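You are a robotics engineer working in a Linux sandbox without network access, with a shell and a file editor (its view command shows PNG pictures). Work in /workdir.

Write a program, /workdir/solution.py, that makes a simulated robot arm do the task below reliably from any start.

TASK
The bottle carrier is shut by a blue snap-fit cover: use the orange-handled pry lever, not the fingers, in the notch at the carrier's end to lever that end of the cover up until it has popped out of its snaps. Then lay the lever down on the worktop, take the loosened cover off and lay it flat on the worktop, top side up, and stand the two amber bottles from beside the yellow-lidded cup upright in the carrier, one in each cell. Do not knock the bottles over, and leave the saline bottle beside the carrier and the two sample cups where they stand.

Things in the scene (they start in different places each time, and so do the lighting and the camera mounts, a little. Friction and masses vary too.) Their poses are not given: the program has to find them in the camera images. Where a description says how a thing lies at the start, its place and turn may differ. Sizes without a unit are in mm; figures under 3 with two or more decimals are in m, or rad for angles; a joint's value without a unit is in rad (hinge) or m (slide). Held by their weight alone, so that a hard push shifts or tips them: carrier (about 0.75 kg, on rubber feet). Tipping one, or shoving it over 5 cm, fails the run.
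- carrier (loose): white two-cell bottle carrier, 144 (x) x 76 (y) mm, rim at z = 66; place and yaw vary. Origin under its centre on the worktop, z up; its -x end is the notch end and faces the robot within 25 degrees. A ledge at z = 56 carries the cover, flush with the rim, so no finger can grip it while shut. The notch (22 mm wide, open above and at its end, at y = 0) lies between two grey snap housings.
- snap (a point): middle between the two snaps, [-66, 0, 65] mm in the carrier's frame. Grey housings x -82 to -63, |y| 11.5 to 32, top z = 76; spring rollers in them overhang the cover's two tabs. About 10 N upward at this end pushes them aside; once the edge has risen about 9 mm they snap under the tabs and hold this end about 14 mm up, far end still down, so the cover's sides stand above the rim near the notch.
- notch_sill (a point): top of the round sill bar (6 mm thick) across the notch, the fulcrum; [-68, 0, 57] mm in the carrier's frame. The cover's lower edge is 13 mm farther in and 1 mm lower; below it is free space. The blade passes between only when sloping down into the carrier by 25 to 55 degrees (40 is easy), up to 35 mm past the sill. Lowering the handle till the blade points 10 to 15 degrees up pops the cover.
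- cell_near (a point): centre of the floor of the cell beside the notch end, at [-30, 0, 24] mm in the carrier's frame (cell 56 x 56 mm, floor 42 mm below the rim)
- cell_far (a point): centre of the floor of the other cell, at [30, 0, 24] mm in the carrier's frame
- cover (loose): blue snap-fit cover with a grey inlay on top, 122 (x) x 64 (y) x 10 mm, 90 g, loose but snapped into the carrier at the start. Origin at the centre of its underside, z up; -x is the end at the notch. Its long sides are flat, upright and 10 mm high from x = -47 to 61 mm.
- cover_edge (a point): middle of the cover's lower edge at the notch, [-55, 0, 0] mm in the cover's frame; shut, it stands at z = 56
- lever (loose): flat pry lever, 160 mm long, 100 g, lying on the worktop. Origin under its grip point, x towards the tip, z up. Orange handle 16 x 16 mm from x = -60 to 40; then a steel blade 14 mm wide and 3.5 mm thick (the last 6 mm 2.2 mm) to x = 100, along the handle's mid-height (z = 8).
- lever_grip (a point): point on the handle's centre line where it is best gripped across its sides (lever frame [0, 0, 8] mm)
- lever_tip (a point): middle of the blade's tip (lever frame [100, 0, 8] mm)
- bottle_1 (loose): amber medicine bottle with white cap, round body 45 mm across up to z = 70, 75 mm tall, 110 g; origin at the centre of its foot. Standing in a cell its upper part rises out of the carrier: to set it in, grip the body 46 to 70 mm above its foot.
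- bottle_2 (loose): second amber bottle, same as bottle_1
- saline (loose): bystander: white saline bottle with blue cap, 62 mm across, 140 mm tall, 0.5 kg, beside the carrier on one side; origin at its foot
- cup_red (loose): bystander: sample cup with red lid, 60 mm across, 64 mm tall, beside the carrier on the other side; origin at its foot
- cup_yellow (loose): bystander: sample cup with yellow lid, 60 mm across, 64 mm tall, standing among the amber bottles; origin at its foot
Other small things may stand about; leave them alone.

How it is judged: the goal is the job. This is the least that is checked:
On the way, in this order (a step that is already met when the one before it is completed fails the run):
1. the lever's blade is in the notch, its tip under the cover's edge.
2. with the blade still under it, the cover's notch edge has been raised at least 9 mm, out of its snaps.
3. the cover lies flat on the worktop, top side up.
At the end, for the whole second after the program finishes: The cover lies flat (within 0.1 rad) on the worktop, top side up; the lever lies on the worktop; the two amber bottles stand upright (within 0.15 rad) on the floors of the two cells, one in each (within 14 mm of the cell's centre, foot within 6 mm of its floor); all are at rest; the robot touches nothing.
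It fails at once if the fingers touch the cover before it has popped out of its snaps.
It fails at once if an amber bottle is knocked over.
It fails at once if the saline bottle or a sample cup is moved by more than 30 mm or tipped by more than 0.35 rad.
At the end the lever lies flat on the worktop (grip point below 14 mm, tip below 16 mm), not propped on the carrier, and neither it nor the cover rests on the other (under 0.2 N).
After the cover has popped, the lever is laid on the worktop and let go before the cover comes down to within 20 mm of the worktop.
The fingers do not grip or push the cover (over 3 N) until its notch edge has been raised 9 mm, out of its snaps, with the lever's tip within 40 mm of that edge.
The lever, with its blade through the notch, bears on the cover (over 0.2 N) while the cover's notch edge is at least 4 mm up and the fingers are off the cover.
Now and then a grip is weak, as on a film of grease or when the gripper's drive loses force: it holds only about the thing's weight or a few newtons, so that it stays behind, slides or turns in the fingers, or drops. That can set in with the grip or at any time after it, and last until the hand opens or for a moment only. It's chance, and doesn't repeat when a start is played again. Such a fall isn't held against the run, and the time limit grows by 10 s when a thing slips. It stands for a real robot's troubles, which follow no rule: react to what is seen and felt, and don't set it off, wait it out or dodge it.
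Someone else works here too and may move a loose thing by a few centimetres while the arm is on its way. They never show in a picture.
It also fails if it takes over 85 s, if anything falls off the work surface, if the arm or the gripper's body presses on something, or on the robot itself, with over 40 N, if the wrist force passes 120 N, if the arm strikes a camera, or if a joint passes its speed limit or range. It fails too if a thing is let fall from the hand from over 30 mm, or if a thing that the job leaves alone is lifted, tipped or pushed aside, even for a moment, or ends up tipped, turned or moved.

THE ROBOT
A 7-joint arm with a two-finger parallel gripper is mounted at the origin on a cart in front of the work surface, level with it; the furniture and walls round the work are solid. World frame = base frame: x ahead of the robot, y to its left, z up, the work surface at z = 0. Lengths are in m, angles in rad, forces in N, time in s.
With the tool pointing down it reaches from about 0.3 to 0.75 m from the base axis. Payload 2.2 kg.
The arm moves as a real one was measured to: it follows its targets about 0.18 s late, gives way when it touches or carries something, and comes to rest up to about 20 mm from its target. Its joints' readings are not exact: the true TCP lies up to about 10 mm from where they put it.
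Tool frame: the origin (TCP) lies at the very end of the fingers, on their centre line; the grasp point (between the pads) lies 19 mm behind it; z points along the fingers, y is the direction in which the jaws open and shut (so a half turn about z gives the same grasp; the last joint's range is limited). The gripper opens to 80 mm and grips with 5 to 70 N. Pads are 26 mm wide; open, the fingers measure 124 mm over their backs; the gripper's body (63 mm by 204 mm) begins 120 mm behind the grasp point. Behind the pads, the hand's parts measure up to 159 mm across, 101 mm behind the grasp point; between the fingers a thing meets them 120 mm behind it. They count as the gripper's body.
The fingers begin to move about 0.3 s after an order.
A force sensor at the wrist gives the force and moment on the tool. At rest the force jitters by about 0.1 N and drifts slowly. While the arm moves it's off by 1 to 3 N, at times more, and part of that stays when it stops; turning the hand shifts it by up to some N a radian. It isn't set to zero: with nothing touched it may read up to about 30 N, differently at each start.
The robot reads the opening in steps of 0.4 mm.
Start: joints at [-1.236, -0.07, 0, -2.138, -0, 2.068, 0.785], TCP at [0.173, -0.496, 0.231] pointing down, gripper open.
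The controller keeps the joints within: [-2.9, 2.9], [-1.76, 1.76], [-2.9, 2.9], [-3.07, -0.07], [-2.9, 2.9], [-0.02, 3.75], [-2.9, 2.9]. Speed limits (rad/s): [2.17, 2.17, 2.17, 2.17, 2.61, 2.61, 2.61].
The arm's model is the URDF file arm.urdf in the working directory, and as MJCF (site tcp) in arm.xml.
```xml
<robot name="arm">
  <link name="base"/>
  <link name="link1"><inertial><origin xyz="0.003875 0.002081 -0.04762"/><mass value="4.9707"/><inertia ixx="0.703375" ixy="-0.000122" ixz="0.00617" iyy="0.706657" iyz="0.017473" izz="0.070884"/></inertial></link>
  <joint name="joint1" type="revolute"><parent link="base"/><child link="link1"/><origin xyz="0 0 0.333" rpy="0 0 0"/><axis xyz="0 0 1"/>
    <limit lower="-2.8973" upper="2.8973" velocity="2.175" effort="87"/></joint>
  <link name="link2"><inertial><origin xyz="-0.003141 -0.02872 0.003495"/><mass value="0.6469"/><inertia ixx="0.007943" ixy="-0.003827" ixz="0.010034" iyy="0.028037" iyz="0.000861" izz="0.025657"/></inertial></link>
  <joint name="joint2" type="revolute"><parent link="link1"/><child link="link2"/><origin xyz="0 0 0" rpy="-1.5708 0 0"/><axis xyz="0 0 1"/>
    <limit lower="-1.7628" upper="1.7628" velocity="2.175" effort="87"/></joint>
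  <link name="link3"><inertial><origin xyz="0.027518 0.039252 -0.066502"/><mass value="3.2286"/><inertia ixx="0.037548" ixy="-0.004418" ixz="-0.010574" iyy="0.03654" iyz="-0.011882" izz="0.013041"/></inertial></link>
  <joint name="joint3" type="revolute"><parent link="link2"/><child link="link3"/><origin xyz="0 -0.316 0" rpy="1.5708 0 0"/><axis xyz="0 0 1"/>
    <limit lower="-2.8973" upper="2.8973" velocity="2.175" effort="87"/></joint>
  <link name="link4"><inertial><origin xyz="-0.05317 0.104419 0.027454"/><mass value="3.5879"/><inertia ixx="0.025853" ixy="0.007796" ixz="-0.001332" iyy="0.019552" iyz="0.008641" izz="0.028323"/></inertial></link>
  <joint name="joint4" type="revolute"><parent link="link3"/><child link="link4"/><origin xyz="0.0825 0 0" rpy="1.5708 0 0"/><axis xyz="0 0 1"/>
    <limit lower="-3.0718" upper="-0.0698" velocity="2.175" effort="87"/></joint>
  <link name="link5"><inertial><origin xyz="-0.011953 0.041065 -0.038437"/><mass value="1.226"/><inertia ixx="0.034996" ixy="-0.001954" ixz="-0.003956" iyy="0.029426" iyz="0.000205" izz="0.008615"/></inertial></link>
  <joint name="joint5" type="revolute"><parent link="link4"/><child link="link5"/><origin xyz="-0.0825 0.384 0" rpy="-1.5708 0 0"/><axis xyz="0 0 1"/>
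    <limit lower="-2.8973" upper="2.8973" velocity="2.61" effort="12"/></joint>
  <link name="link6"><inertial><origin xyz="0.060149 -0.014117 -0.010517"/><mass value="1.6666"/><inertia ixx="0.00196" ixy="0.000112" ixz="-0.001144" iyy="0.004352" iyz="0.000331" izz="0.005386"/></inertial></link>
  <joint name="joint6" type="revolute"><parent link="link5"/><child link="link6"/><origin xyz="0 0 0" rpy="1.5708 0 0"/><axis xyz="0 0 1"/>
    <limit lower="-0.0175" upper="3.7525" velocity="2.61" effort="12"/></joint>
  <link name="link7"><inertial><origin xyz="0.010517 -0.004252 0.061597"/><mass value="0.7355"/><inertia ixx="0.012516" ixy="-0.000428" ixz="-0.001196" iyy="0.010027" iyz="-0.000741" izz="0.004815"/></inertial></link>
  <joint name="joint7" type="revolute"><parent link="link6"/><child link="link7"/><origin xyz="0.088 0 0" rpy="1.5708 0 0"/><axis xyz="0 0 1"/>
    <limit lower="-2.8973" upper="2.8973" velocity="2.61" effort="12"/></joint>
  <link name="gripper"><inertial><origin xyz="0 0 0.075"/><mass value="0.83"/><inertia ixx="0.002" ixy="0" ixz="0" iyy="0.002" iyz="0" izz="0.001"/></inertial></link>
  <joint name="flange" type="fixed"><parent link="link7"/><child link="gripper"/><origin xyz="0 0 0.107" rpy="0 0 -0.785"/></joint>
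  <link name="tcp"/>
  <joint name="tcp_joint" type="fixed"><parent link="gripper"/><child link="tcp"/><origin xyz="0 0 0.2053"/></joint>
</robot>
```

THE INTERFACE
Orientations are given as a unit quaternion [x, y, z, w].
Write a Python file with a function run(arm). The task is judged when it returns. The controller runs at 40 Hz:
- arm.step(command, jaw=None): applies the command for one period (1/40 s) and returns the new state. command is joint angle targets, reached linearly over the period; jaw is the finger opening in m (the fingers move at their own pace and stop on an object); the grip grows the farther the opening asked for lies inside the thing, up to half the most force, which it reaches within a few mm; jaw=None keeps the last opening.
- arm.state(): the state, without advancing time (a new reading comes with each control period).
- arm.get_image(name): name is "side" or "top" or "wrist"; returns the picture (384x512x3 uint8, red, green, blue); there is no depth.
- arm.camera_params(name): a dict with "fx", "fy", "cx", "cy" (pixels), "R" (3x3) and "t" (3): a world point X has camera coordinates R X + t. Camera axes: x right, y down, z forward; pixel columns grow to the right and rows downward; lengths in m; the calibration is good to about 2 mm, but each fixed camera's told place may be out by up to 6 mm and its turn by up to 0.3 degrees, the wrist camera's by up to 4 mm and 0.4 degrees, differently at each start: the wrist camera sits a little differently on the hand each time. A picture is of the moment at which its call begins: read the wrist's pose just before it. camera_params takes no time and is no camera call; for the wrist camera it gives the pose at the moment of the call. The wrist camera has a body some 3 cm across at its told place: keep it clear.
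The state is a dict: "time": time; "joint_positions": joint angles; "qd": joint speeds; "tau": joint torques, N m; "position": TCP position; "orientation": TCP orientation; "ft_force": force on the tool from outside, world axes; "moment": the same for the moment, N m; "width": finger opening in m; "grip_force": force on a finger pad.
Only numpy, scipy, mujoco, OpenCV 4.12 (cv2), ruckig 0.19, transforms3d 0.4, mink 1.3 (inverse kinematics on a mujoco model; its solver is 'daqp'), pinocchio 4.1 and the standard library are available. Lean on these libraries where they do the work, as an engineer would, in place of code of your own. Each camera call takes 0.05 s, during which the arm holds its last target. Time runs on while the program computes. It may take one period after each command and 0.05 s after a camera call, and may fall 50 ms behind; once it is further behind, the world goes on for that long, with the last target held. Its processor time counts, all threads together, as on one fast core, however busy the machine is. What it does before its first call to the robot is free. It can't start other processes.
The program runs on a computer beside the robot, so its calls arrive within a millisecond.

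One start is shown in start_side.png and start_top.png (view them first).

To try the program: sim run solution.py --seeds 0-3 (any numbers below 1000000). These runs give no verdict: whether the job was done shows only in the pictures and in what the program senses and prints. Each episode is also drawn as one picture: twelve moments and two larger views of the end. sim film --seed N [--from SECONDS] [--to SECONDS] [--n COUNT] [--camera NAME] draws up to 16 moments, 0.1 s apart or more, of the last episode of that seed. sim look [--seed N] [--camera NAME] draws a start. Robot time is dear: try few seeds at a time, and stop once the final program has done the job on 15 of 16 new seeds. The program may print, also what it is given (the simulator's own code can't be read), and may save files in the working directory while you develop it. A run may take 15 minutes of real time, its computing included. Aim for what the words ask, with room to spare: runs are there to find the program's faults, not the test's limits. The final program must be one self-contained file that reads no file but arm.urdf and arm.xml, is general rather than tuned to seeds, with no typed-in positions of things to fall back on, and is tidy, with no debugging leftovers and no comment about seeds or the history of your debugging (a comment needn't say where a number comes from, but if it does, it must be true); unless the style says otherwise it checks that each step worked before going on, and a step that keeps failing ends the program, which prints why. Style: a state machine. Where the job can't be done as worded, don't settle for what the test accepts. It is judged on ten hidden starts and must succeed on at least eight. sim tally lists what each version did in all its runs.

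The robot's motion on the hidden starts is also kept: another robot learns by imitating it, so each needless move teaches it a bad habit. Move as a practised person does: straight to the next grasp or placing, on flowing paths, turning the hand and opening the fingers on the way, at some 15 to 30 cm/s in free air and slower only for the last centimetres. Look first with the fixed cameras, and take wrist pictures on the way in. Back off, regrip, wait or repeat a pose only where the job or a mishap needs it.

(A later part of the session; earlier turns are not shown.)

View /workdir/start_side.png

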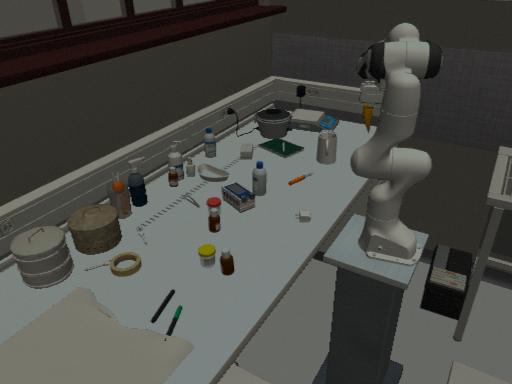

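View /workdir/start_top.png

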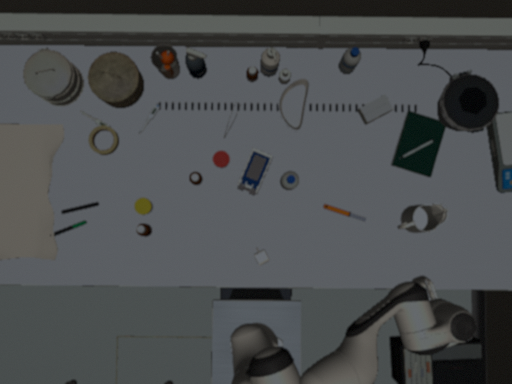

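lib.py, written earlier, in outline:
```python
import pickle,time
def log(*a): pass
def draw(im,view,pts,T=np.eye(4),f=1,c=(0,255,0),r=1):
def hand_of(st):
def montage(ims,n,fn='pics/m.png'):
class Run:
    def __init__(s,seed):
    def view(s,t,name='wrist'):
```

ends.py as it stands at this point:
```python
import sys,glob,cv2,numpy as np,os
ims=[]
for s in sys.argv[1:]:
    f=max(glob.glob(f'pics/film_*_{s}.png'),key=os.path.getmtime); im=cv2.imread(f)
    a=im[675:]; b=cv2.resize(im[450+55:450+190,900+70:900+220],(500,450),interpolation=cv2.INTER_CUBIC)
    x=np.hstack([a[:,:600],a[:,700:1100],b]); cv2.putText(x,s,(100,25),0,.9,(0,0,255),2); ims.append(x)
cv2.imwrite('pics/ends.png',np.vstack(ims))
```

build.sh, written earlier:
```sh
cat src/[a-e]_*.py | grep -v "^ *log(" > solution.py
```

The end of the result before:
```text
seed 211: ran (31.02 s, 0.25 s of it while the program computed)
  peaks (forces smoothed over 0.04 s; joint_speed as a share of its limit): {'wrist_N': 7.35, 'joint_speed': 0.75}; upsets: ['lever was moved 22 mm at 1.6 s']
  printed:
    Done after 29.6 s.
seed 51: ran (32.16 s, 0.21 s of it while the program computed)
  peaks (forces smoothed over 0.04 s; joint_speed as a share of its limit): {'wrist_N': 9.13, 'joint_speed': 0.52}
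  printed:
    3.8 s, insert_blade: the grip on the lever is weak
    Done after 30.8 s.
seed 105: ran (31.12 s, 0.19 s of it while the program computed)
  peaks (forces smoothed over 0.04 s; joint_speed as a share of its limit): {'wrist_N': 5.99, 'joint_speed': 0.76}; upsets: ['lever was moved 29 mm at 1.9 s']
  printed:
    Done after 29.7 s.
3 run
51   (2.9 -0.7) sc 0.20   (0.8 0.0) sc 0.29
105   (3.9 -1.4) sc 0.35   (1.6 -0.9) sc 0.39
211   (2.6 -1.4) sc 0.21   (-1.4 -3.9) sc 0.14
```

```bash
cd /workdir && cat > t_e2.py <<'E'
from lib import *
import sys
for s,k in ((105,0),(211,1),(51,0)):
    r=Run(s); L=r.L; st=[l for l in L if l[1]=='state']; a,b=[(a,b) for a,b in zip(st,st[1:]) if a[2]=='seat_bottle'][k]
    print(s,[l[5] for l in L if l[1]=='grip' and l[0]<=a[0]][-1])
    t=np.array([x[2]['time'] for x in r.S]); P=np.array([x[2]['position'] for x in r.S]); R=np.array([x[3] for x in r.S])
    for l in L:
        if a[0]<l[0]<=b[0] and l[1]=='locate':
            i=np.argmin(abs(t-l[0]+.05)); T=frame(*l[5][:4]); ref=R[i-3,:3]
            print('  %.2f'%l[0],'share %.2f'%l[4],l[5][:4],'hand in carrier',np.round(transform(inv(T),P[i])*1e3,1),'err',np.round((P[i]-ref)*1e3,1))
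E
python t_e2.py
```

```text
105 [-0.0006  0.0004 -0.0515 -0.0032  0.0003  0.0015]
  20.06 share 0.97 [0.6108 0.0246 0.0007 0.009 ] hand in carrier [-117.7  104.4  126.3] err [-4.6  1.6 -1.4]
  20.31 share 1.00 [ 0.6104  0.0223 -0.0003  0.0089] hand in carrier [-65.4  69.9 146.1] err [-4.5  2.8 -1.2]
  20.46 share 1.00 [ 0.6105  0.0212 -0.0008  0.0074] hand in carrier [-33.2  47.7 150.9] err [-3.9  2.2  0.8]
  20.61 share 1.00 [ 0.6099  0.0207 -0.0008  0.0087] hand in carrier [ -3.5  26.4 149.7] err [-3.   0.7  1.3]
  20.86 share 0.94 [ 0.6081  0.0204 -0.0029  0.0049] hand in carrier [ 29.5   2.7 142.5] err [-0.8 -0.6  1.4]
  21.11 share 0.95 [ 0.6076  0.0211 -0.0034  0.0103] hand in carrier [ 33.7  -0.9 121.8] err [ 0.4 -0.7  2.6]
  21.36 share 0.93 [ 0.607   0.0219 -0.0039  0.0101] hand in carrier [32.6 -1.7 97.5] err [ 0.2 -0.4  1.2]
  21.61 share 0.95 [ 0.607   0.0225 -0.0035  0.0127] hand in carrier [31.1 -2.3 81.2] err [-0.1 -0.7  0.2]
211 [ 0.0001 -0.0005 -0.0516 -0.1091 -0.0014 -0.0011]
  26.30 share 0.49 [ 0.5842  0.063  -0.0017  0.1008] hand in carrier [101.4 136.7 131.8] err [ 1.   1.4 -3.1]
  26.55 share 0.56 [ 0.5839  0.0629 -0.0017  0.1037] hand in carrier [ 88.2  81.6 160.9] err [ 4.3  3.3 -2.1]
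  26.70 share 1.00 [ 0.5843  0.0626 -0.0016  0.1091] hand in carrier [ 62.1  54.5 178.9] err [3.3 2.4 0.1]
  26.85 share 1.00 [ 0.5843  0.0628 -0.0016  0.1099] hand in carrier [ 30.2  32.2 189.1] err [3.2 0.9 1.9]
  27.00 share 1.00 [ 0.5842  0.0635 -0.0016  0.1133] hand in carrier [ -1.9  15.9 183.8] err [1.5 0.6 1.8]
  27.25 share 1.00 [0.5854 0.066  0.001  0.1161] hand in carrier [-33.1  -0.6 150.5] err [-2.6  0.4  0.4]
  27.50 share 1.00 [0.5851 0.0672 0.0011 0.1177] hand in carrier [-32.5  -3.6 122.8] err [-1.2  0.   1.3]
  27.75 share 0.97 [0.5848 0.0682 0.0004 0.1195] hand in carrier [-31.1  -3.6 100.3] err [-0.6 -0.5  1.5]
  28.00 share 0.98 [ 0.5847  0.0689 -0.0002  0.1195] hand in carrier [-30.2  -2.7  83. ] err [-0.1 -1.  -0.2]
  28.25 share 0.95 [ 0.5846  0.0692 -0.0002  0.1196] hand in carrier [-29.4  -2.1  75.8] err [ 0.5 -0.3  1. ]
51 [-0.0006  0.0003 -0.0518  0.2261 -0.0001  0.0013]
  21.83 share 1.00 [ 0.6136  0.0011  0.0005 -0.2292] hand in carrier [-67.9 115.7 132.3] err [-1.9  5.6 -3.1]
  21.98 share 1.00 [ 0.613   0.0003 -0.0004 -0.2274] hand in carrier [-48.4  82.3 144. ] err [-3.6  4.6 -1.8]
  22.13 share 1.00 [ 0.6125 -0.0004 -0.0013 -0.2284] hand in carrier [-24.5  51.3 151.3] err [-4.8  2.8  0.7]
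  22.28 share 1.00 [ 0.6122 -0.0008 -0.0012 -0.2261] hand in carrier [  0.7  27.4 150. ] err [-3.8  2.2  1.2]
  22.53 share 1.00 [ 0.6112 -0.0009 -0.0029 -0.2276] hand in carrier [ 28.8   2.5 140.9] err [-1.3  0.2  0.2]
  22.78 share 0.85 [ 0.6104 -0.0003 -0.0039 -0.2274] hand in carrier [ 32.7  -0.3 121.6] err [ 0.  -0.5  2.5]
  23.03 share 1.00 [ 0.6101  0.0009 -0.0046 -0.229 ] hand in carrier [32.1 -1.3 97.5] err [-0.3 -0.1  1.2]
  23.28 share 0.97 [ 0.6099  0.0017 -0.0045 -0.2293] hand in carrier [31.5 -2.1 81.6] err [-0.1 -0.4 -0.1]
```

```bash
cd /workdir && sh build.sh && md5sum solution.py && awk 'length>120' solution.py; sim run solution.py --seeds 300-303 | grep -v drawn; python ends.py 300 301 302 303; sim tally | tail -1
```

View /workdir/pics/ends.png

```text
3a4b86ed518d9166a757914a655e89e4  solution.py
seed 300: ran (30.61 s, 0.08 s of it while the program computed)
  peaks (forces smoothed over 0.04 s; joint_speed as a share of its limit): {'wrist_N': 7.93, 'joint_speed': 0.75}; upsets: ['lever was moved 15 mm at 1.3 s']
  printed:
    Done after 29.3 s.
seed 301: ran (35.95 s, 0.1 s of it while the program computed)
  peaks (forces smoothed over 0.04 s; joint_speed as a share of its limit): {'wrist_N': 5.73, 'joint_speed': 0.68}; upsets: ['lever was moved 23 mm at 1.4 s']
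  printed:
    3.5 s, insert_blade: the grip on the lever is weak
    27.6 s, seat_bottle: the grip on the bottle is weak
    Done after 34.6 s.
seed 302: ran (31.4 s, 0.1 s of it while the program computed)
  peaks (forces smoothed over 0.04 s; joint_speed as a share of its limit): {'wrist_N': 11.26, 'joint_speed': 0.76}; upsets: ['lever was moved 35 mm at 1.8 s']
  printed:
    Done after 30.1 s.
seed 303: ran (32.26 s, 0.08 s of it while the program computed)
  peaks (forces smoothed over 0.04 s; joint_speed as a share of its limit): {'wrist_N': 7.34, 'joint_speed': 0.76}
  printed:
    Done after 31.0 s.
4 run
version 21, solution.py as it stands: 4 runs, on seeds 300-303; peak wrist force 11 N, highest fall 1 mm, largest shift of a thing to be left alone 0 mm
```

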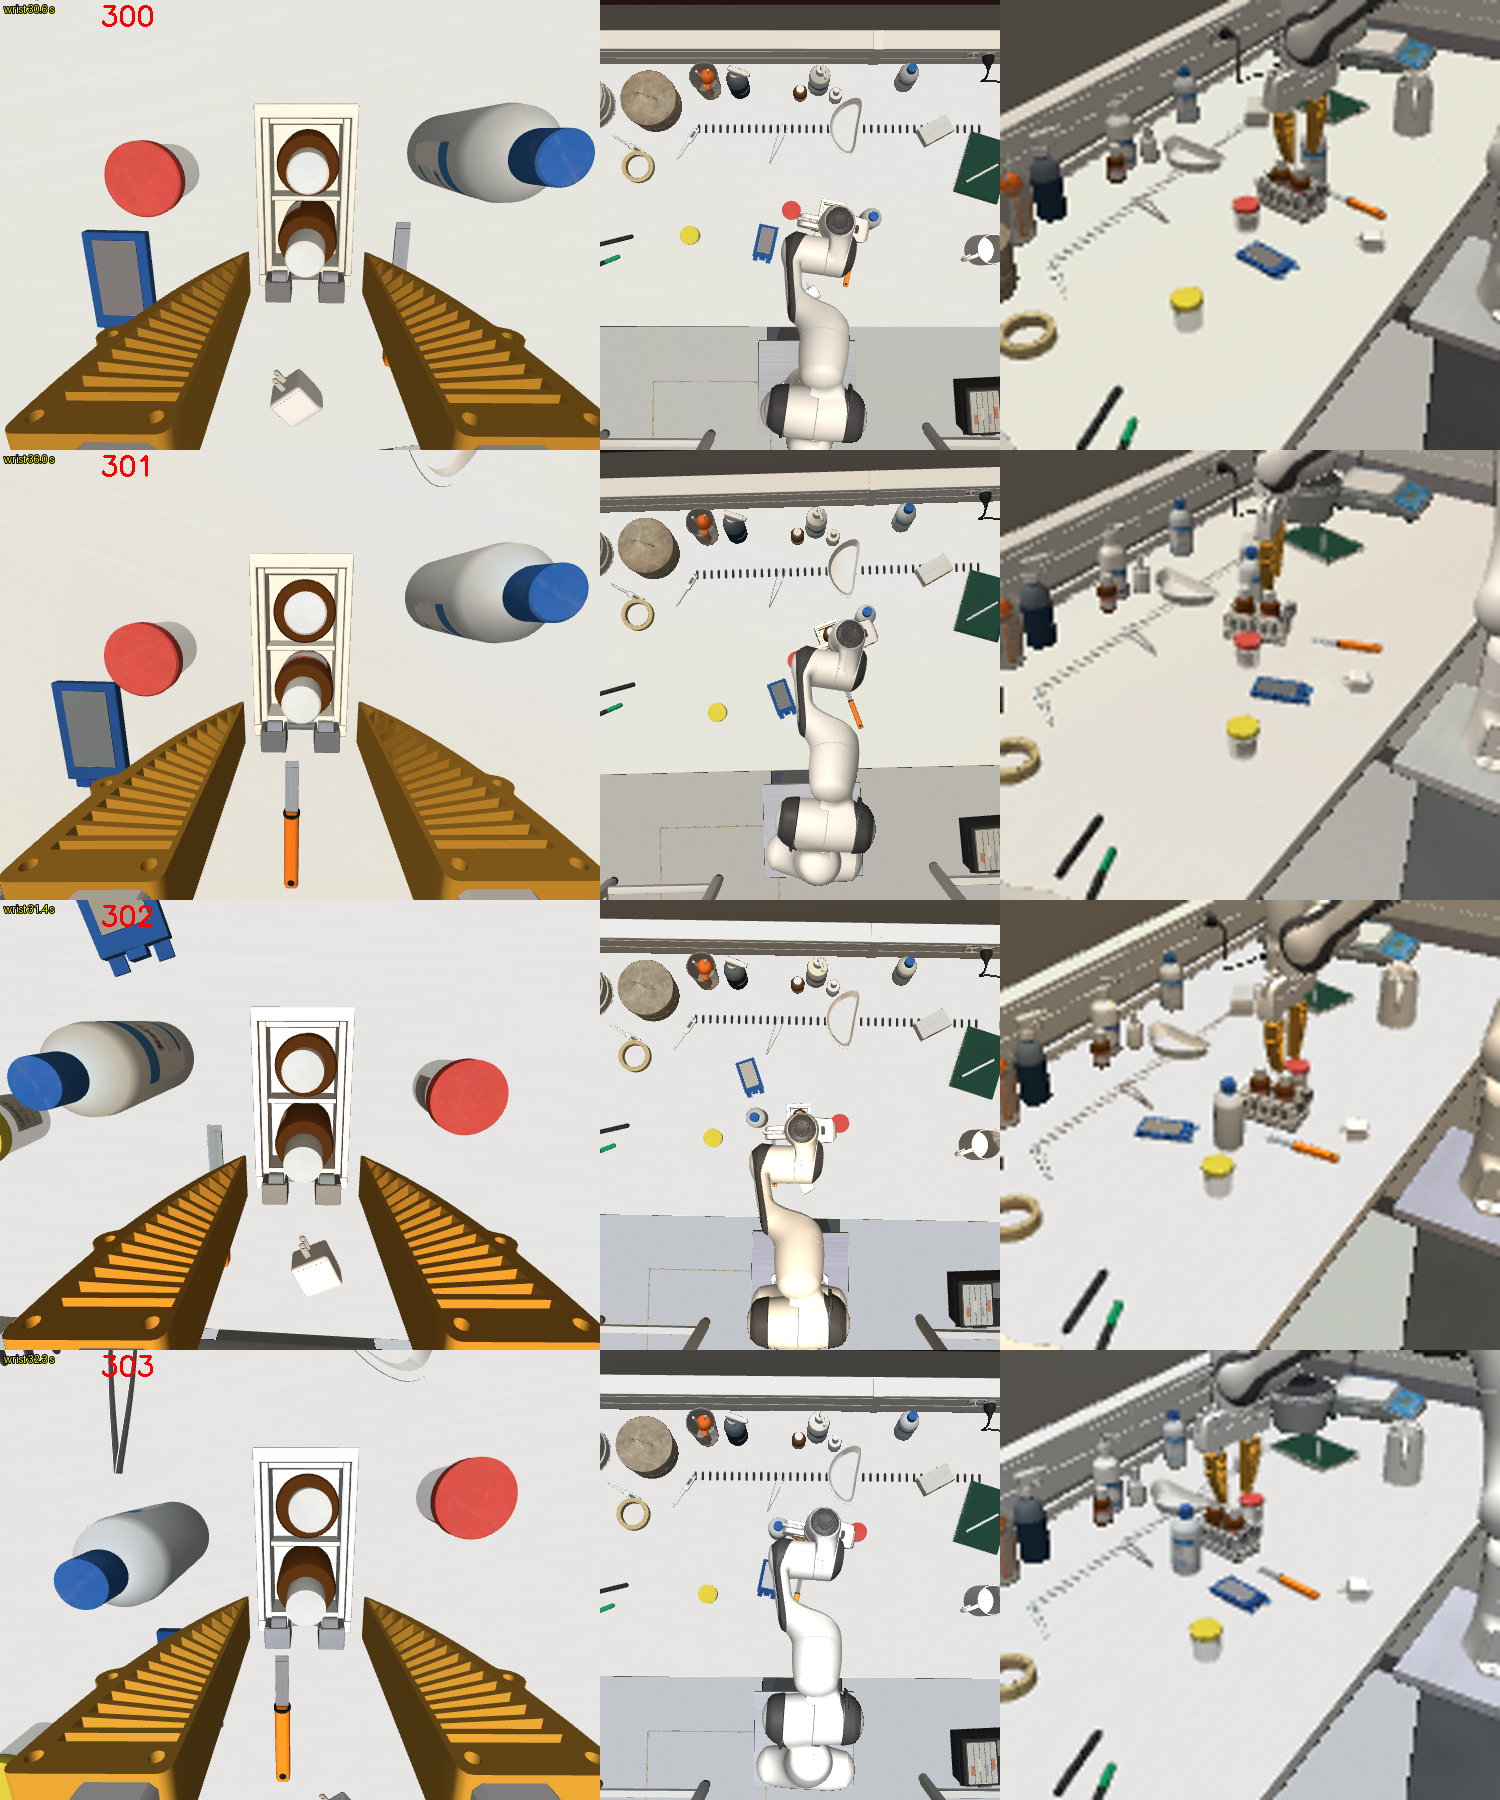

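```bash
cd /workdir && sim run solution.py --seeds 304-307 | grep -v drawn; python ends.py 304 305 306 307; sim tally | tail -1
```

View /workdir/pics/ends.png

```text
seed 304: ran (33.77 s, 0.09 s of it while the program computed)
  peaks (forces smoothed over 0.04 s; joint_speed as a share of its limit): {'wrist_N': 9.22, 'joint_speed': 0.77}
  printed:
    Done after 32.5 s.
seed 305: ran (31.4 s, 0.1 s of it while the program computed)
  peaks (forces smoothed over 0.04 s; joint_speed as a share of its limit): {'wrist_N': 7.0, 'joint_speed': 0.76}; upsets: ['lever was moved 32 mm at 1.2 s']
  printed:
    Done after 30.1 s.
seed 306: ran (31.76 s, 0.08 s of it while the program computed)
  peaks (forces smoothed over 0.04 s; joint_speed as a share of its limit): {'wrist_N': 7.66, 'joint_speed': 0.75}; upsets: ['lever was moved 31 mm at 1.0 s']
  printed:
    Done after 30.5 s.
seed 307: ran (29.83 s, 0.08 s of it while the program computed)
  peaks (forces smoothed over 0.04 s; joint_speed as a share of its limit): {'wrist_N': 9.3, 'joint_speed': 0.76}
  printed:
    Done after 28.5 s.
4 run
version 21, solution.py as it stands: 8 runs, on seeds 300-307; peak wrist force 11 N, highest fall 1 mm, largest shift of a thing to be left alone 0 mm
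```

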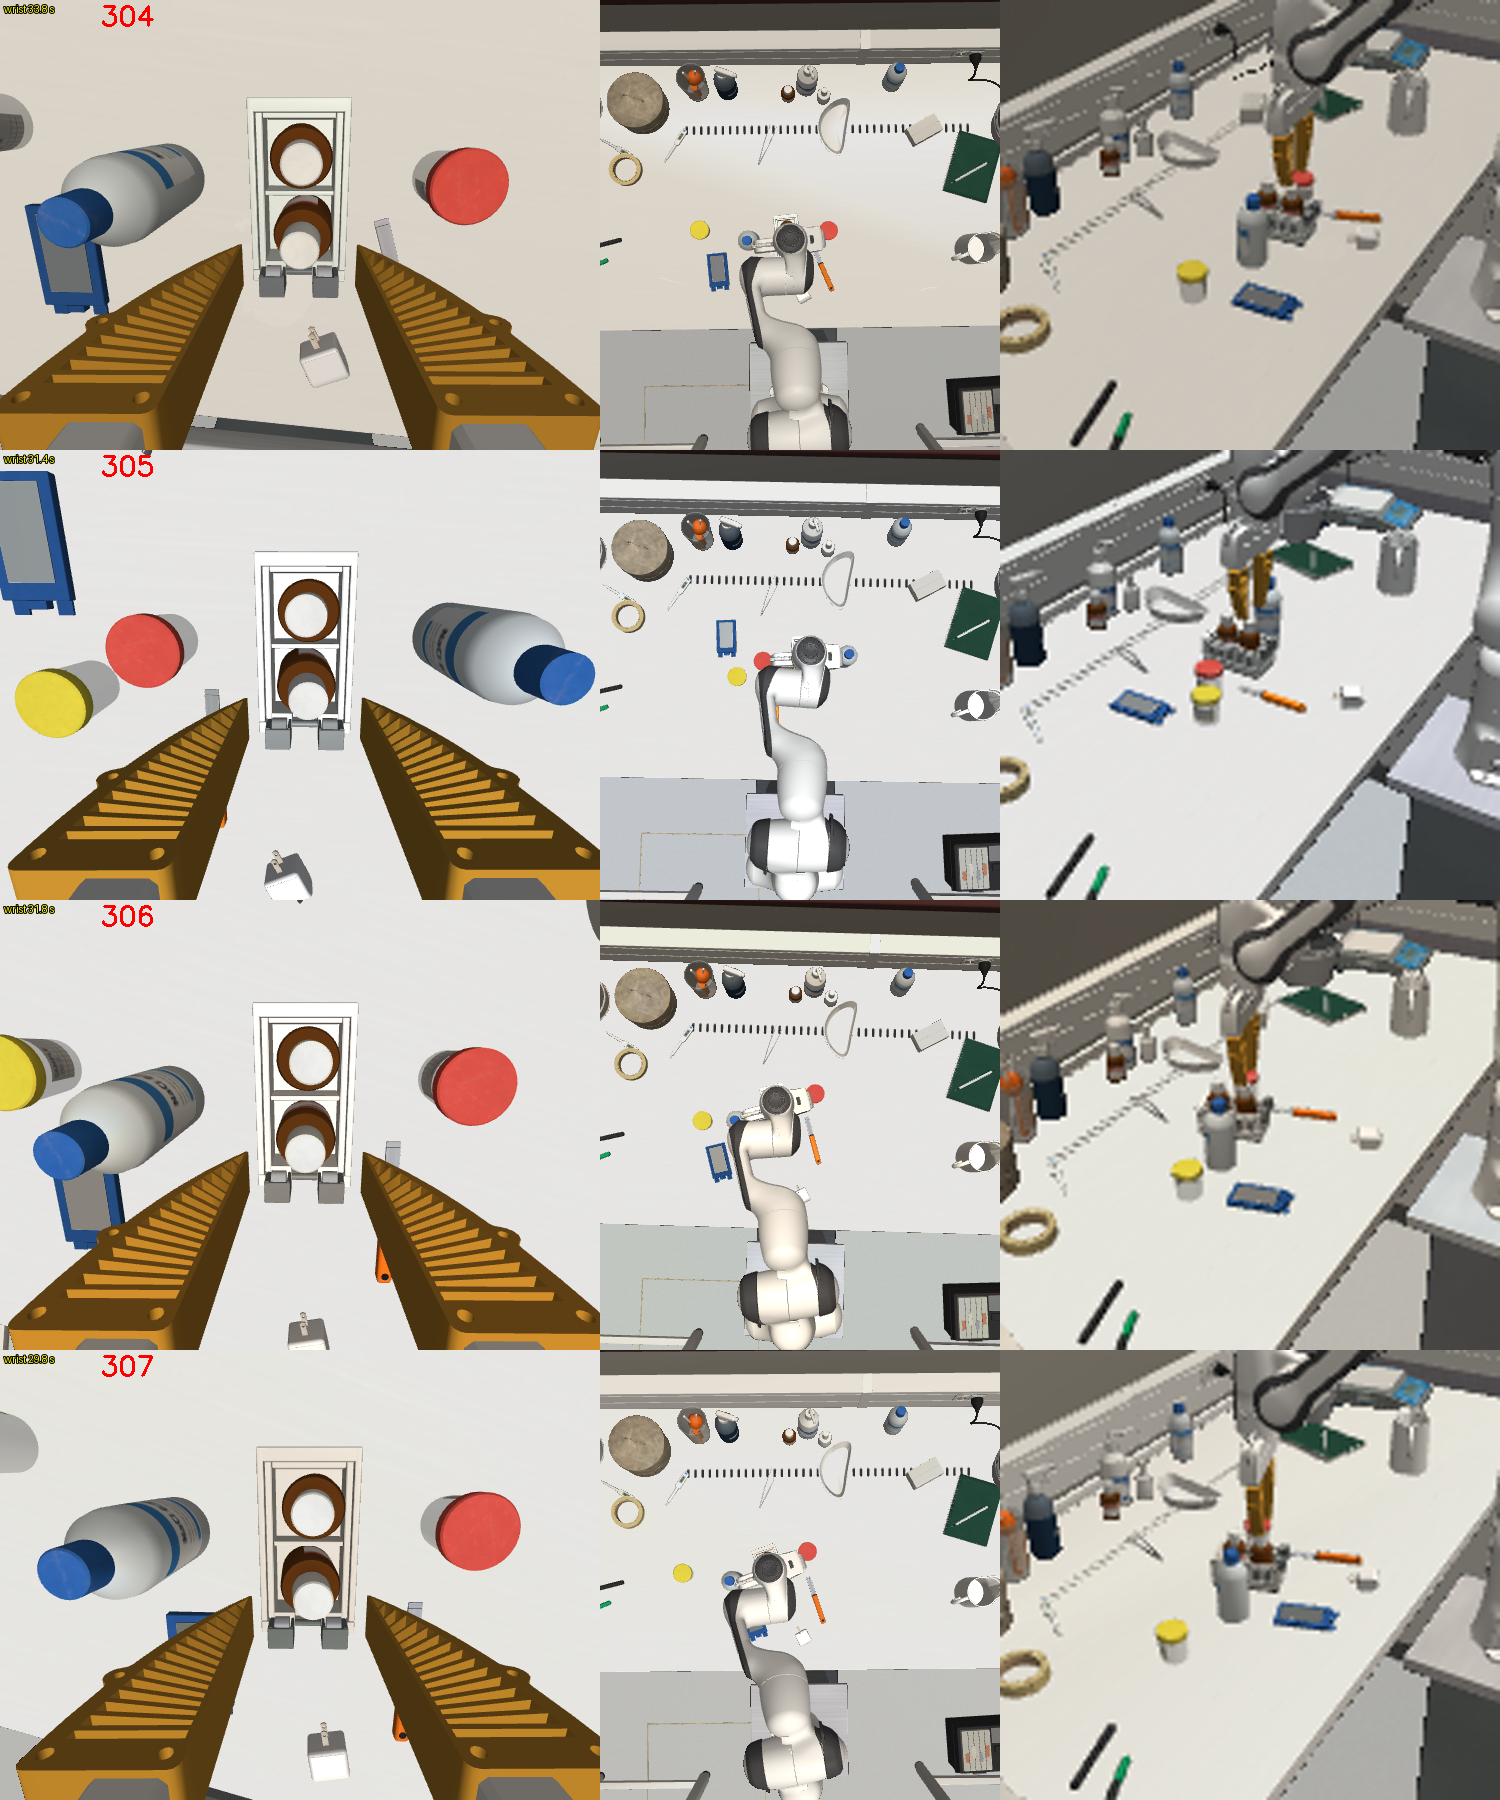

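```bash
cd /workdir && sim run solution.py --seeds 308-311 | grep -v drawn; python ends.py 308 309 310 311; sim tally | tail -1
```

View /workdir/pics/ends.png

```text
seed 308: ran (31.19 s, 0.09 s of it while the program computed)
  peaks (forces smoothed over 0.04 s; joint_speed as a share of its limit): {'wrist_N': 5.84, 'joint_speed': 0.75}; upsets: ['lever was moved 21 mm at 1.6 s']
  printed:
    Done after 29.9 s.
seed 309: ran (35.63 s, 0.1 s of it while the program computed)
  peaks (forces smoothed over 0.04 s; joint_speed as a share of its limit): {'wrist_N': 6.24, 'joint_speed': 0.58}
  printed:
    3.3 s, insert_blade: the grip on the lever is weak
    5.2 s, insert_blade: the grip on the lever is weak
    Done after 34.3 s.
seed 310: ran (31.27 s, 0.09 s of it while the program computed)
  peaks (forces smoothed over 0.04 s; joint_speed as a share of its limit): {'wrist_N': 6.51, 'joint_speed': 0.53}
  printed:
    Done after 30.0 s.
seed 311: ran (30.48 s, 0.08 s of it while the program computed)
  peaks (forces smoothed over 0.04 s; joint_speed as a share of its limit): {'wrist_N': 8.75, 'joint_speed': 0.53}
  printed:
    Done after 29.2 s.
4 run
version 21, solution.py as it stands: 12 runs, on seeds 300-311; peak wrist force 11 N, highest fall 1 mm, largest shift of a thing to be left alone 0 mm
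```

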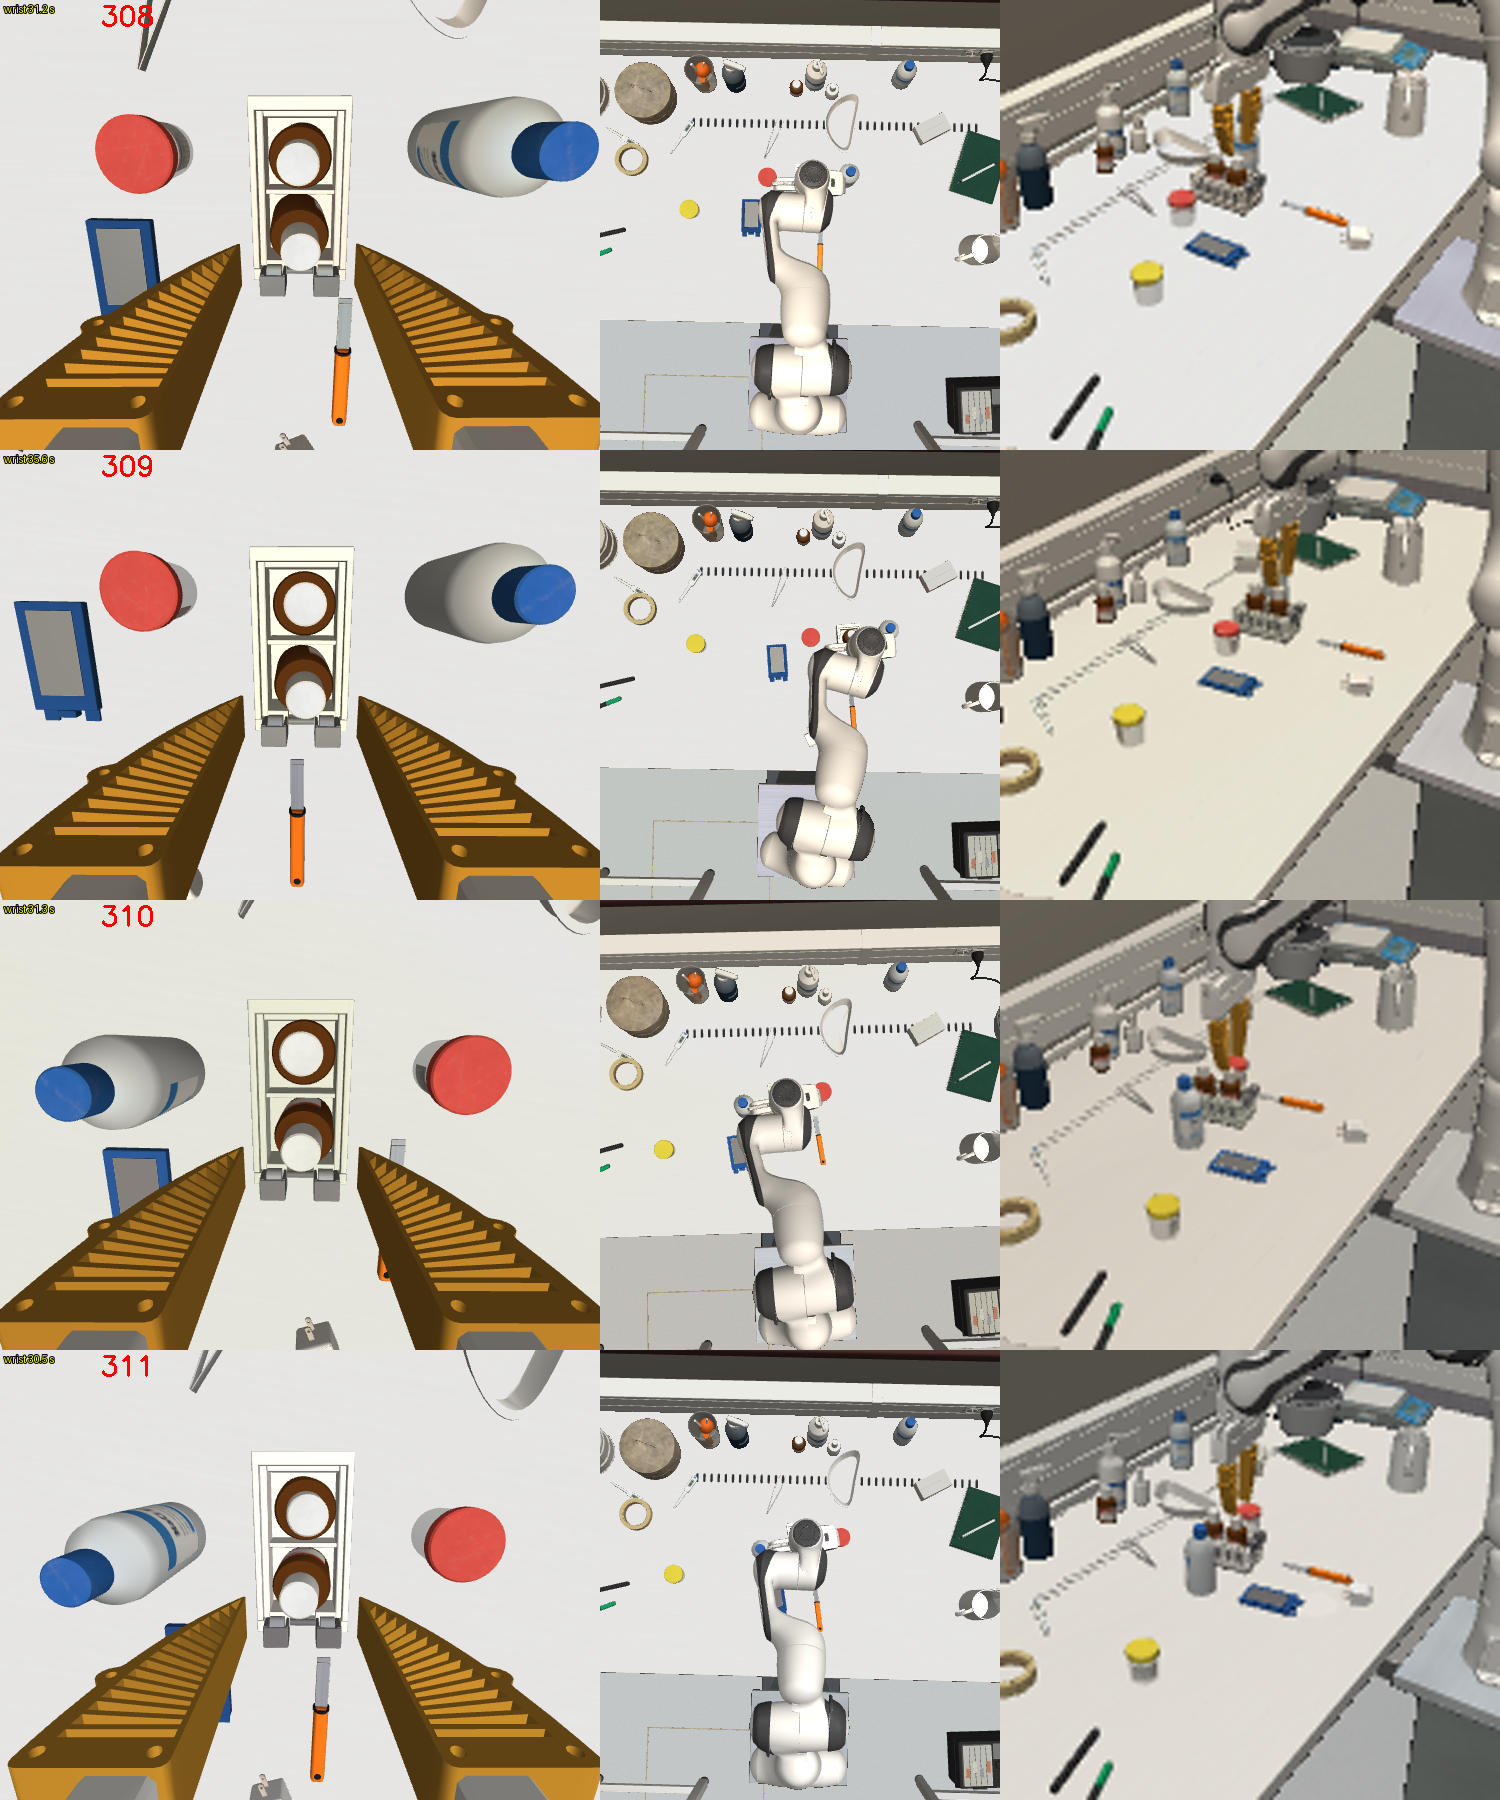

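```bash
cd /workdir && sim run solution.py --seeds 312-315 | grep -v drawn; python ends.py 312 313 314 315; sim tally | tail -12; md5sum solution.py
```

View /workdir/pics/ends.png

```text
seed 312: ran (31.88 s, 0.11 s of it while the program computed)
  peaks (forces smoothed over 0.04 s; joint_speed as a share of its limit): {'wrist_N': 6.27, 'joint_speed': 0.75}; upsets: ['lever was moved 31 mm at 1.9 s']
  printed:
    14.0 s, lay_cover: the grip on the cover is weak
    Done after 30.6 s.
seed 313: ran (31.0 s, 0.1 s of it while the program computed)
  peaks (forces smoothed over 0.04 s; joint_speed as a share of its limit): {'wrist_N': 9.96, 'joint_speed': 0.42}; upsets: ['lever was moved 16 mm at 1.2 s']
  printed:
    Done after 29.7 s.
seed 314: ran (34.28 s, 0.08 s of it while the program computed)
  peaks (forces smoothed over 0.04 s; joint_speed as a share of its limit): {'wrist_N': 7.57, 'joint_speed': 0.78}; upsets: ['lever was moved 18 mm at 1.9 s']
  printed:
    Done after 33.0 s.
seed 315: ran (33.33 s, 0.08 s of it while the program computed)
  peaks (forces smoothed over 0.04 s; joint_speed as a share of its limit): {'wrist_N': 9.51, 'joint_speed': 0.54}
  printed:
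    19.0 s, seat_bottle: the grip on the bottle is weak
    Done after 32.0 s.
4 run
version 10, dev.py: 6 runs, on seeds 0,12,29,44,51,58; peak wrist force 12 N, highest fall 1 mm, largest shift of a thing to be left alone 2 mm
version 11, dev.py: 6 runs, on seeds 44,58,100-103; peak wrist force 10 N, highest fall 1 mm, largest shift of a thing to be left alone 0 mm
version 12, dev.py: 4 runs, on seeds 100-103; peak wrist force 12 N, highest fall 66 mm, largest shift of a thing to be left alone 0 mm
version 13, dev.py: 4 runs, on seeds 100-103; peak wrist force 9 N, highest fall 65 mm, largest shift of a thing to be left alone 0 mm
version 14, dev.py: 2 runs, on seeds 104-105; peak wrist force 14 N, highest fall 1 mm, largest shift of a thing to be left alone 0 mm
version 15, dev.py: 2 runs, on seeds 104,106; peak wrist force 8 N, highest fall 1 mm, largest shift of a thing to be left alone 0 mm
version 16, dev.py: 3 runs, on seeds 107-109; peak wrist force 12 N, highest fall 1 mm, largest shift of a thing to be left alone 0 mm
version 17, dev.py: 2 runs, on seeds 110-111; peak wrist force 9 N, highest fall 1 mm, largest shift of a thing to be left alone 0 mm
version 18, solution.py: 12 runs, on seeds 200-211; peak wrist force 13 N, highest fall 1 mm, largest shift of a thing to be left alone 0 mm
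version 19, dev.py: 1 runs, on seeds 211; peak wrist force 14 N, highest fall 1 mm, largest shift of a thing to be left alone 0 mm
version 20, dev.py: 3 runs, on seeds 51,105,211; peak wrist force 9 N, highest fall 1 mm, largest shift of a thing to be left alone 0 mm
version 21, solution.py as it stands: 16 runs, on seeds 300-315; peak wrist force 11 N, highest fall 1 mm, largest shift of a thing to be left alone 0 mm
3a4b86ed518d9166a757914a655e89e4  solution.py
```

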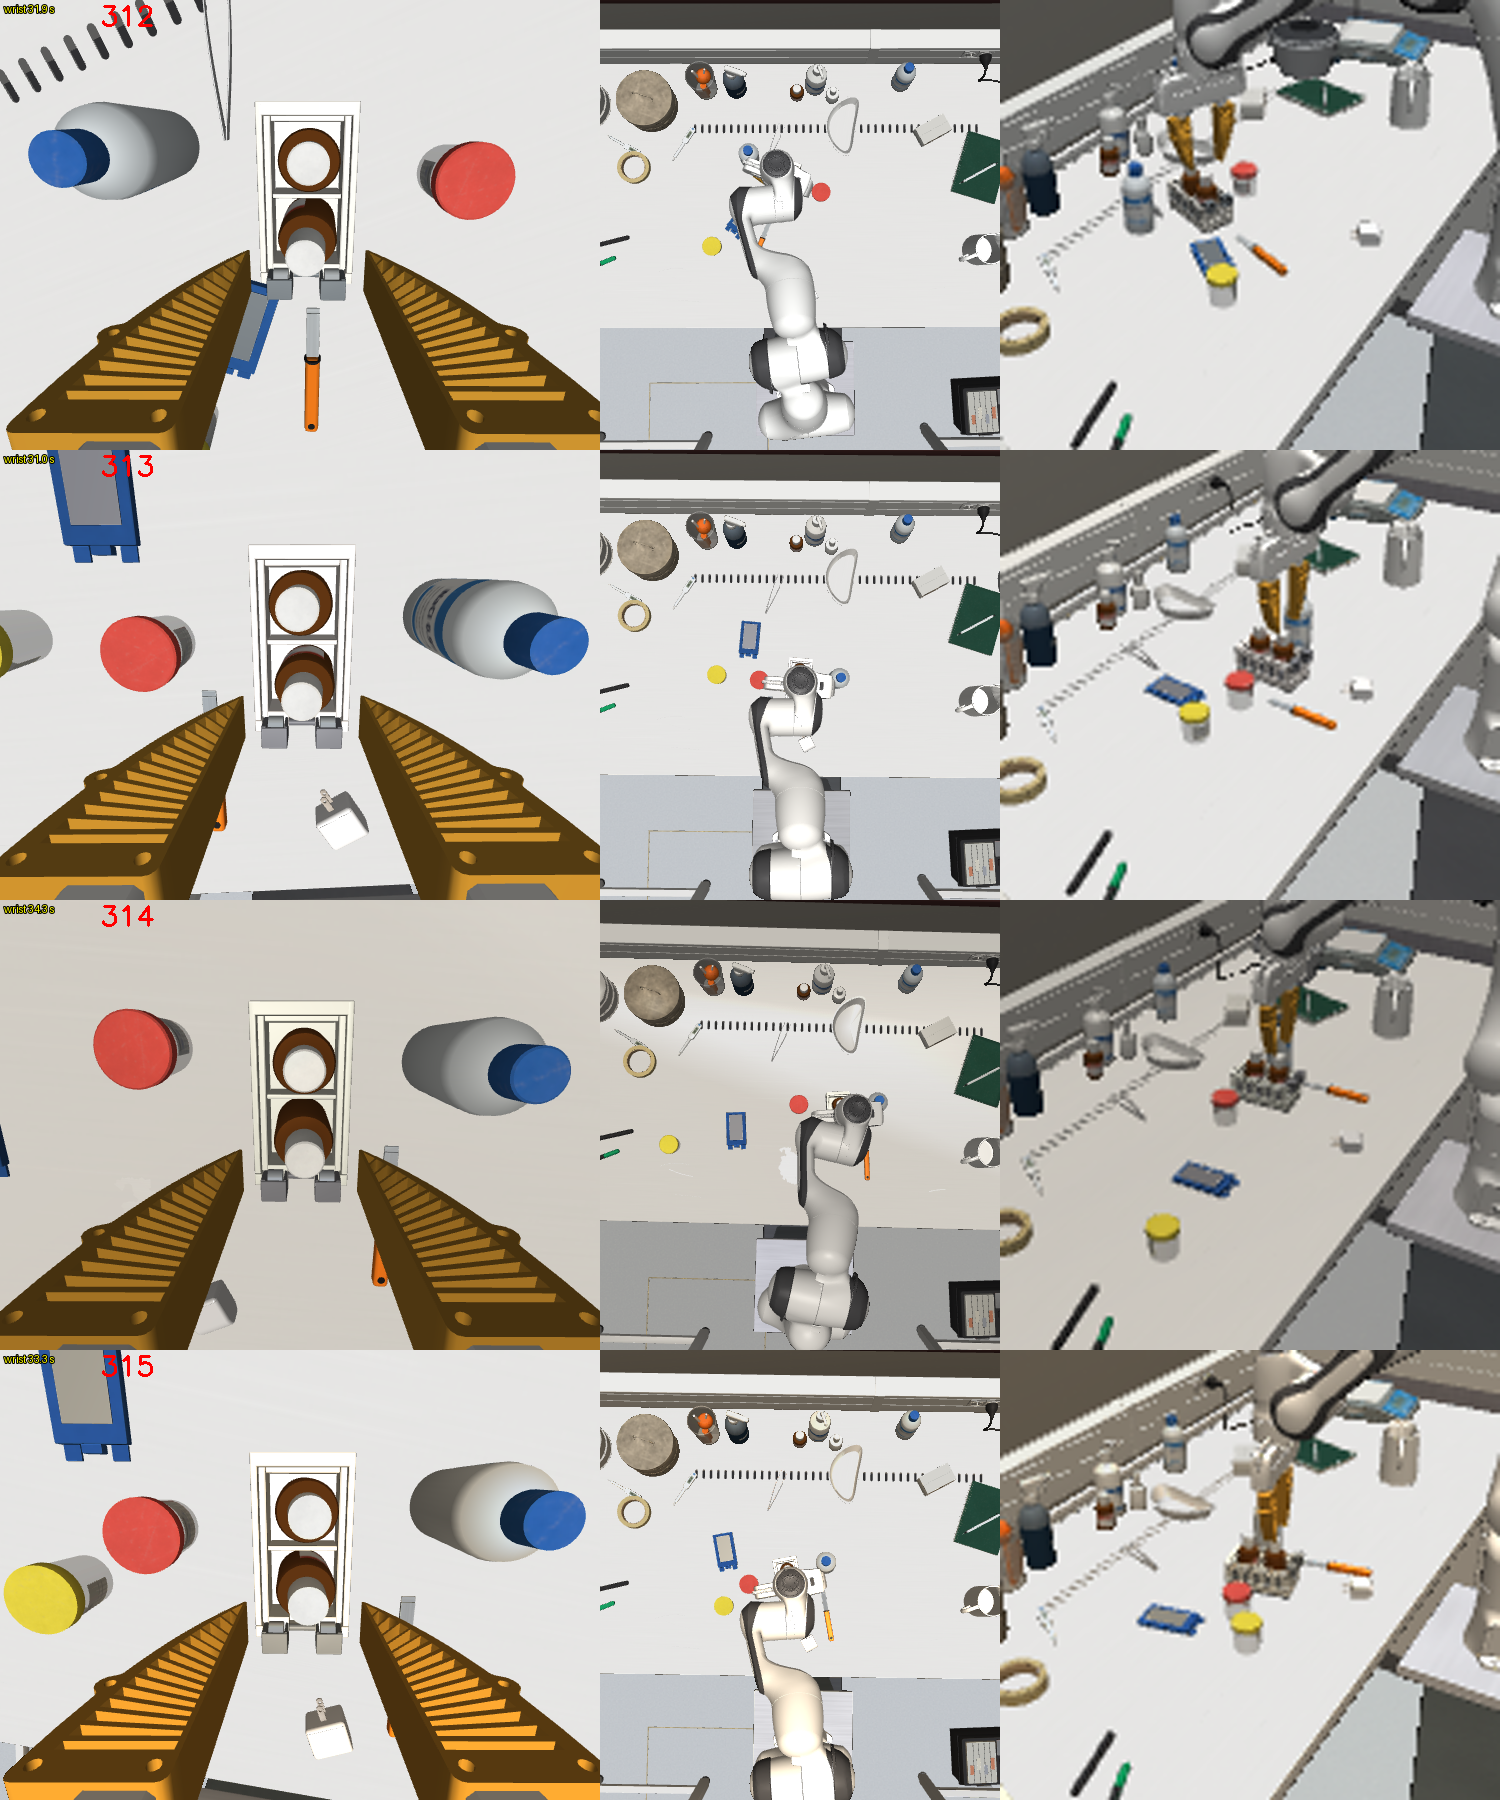

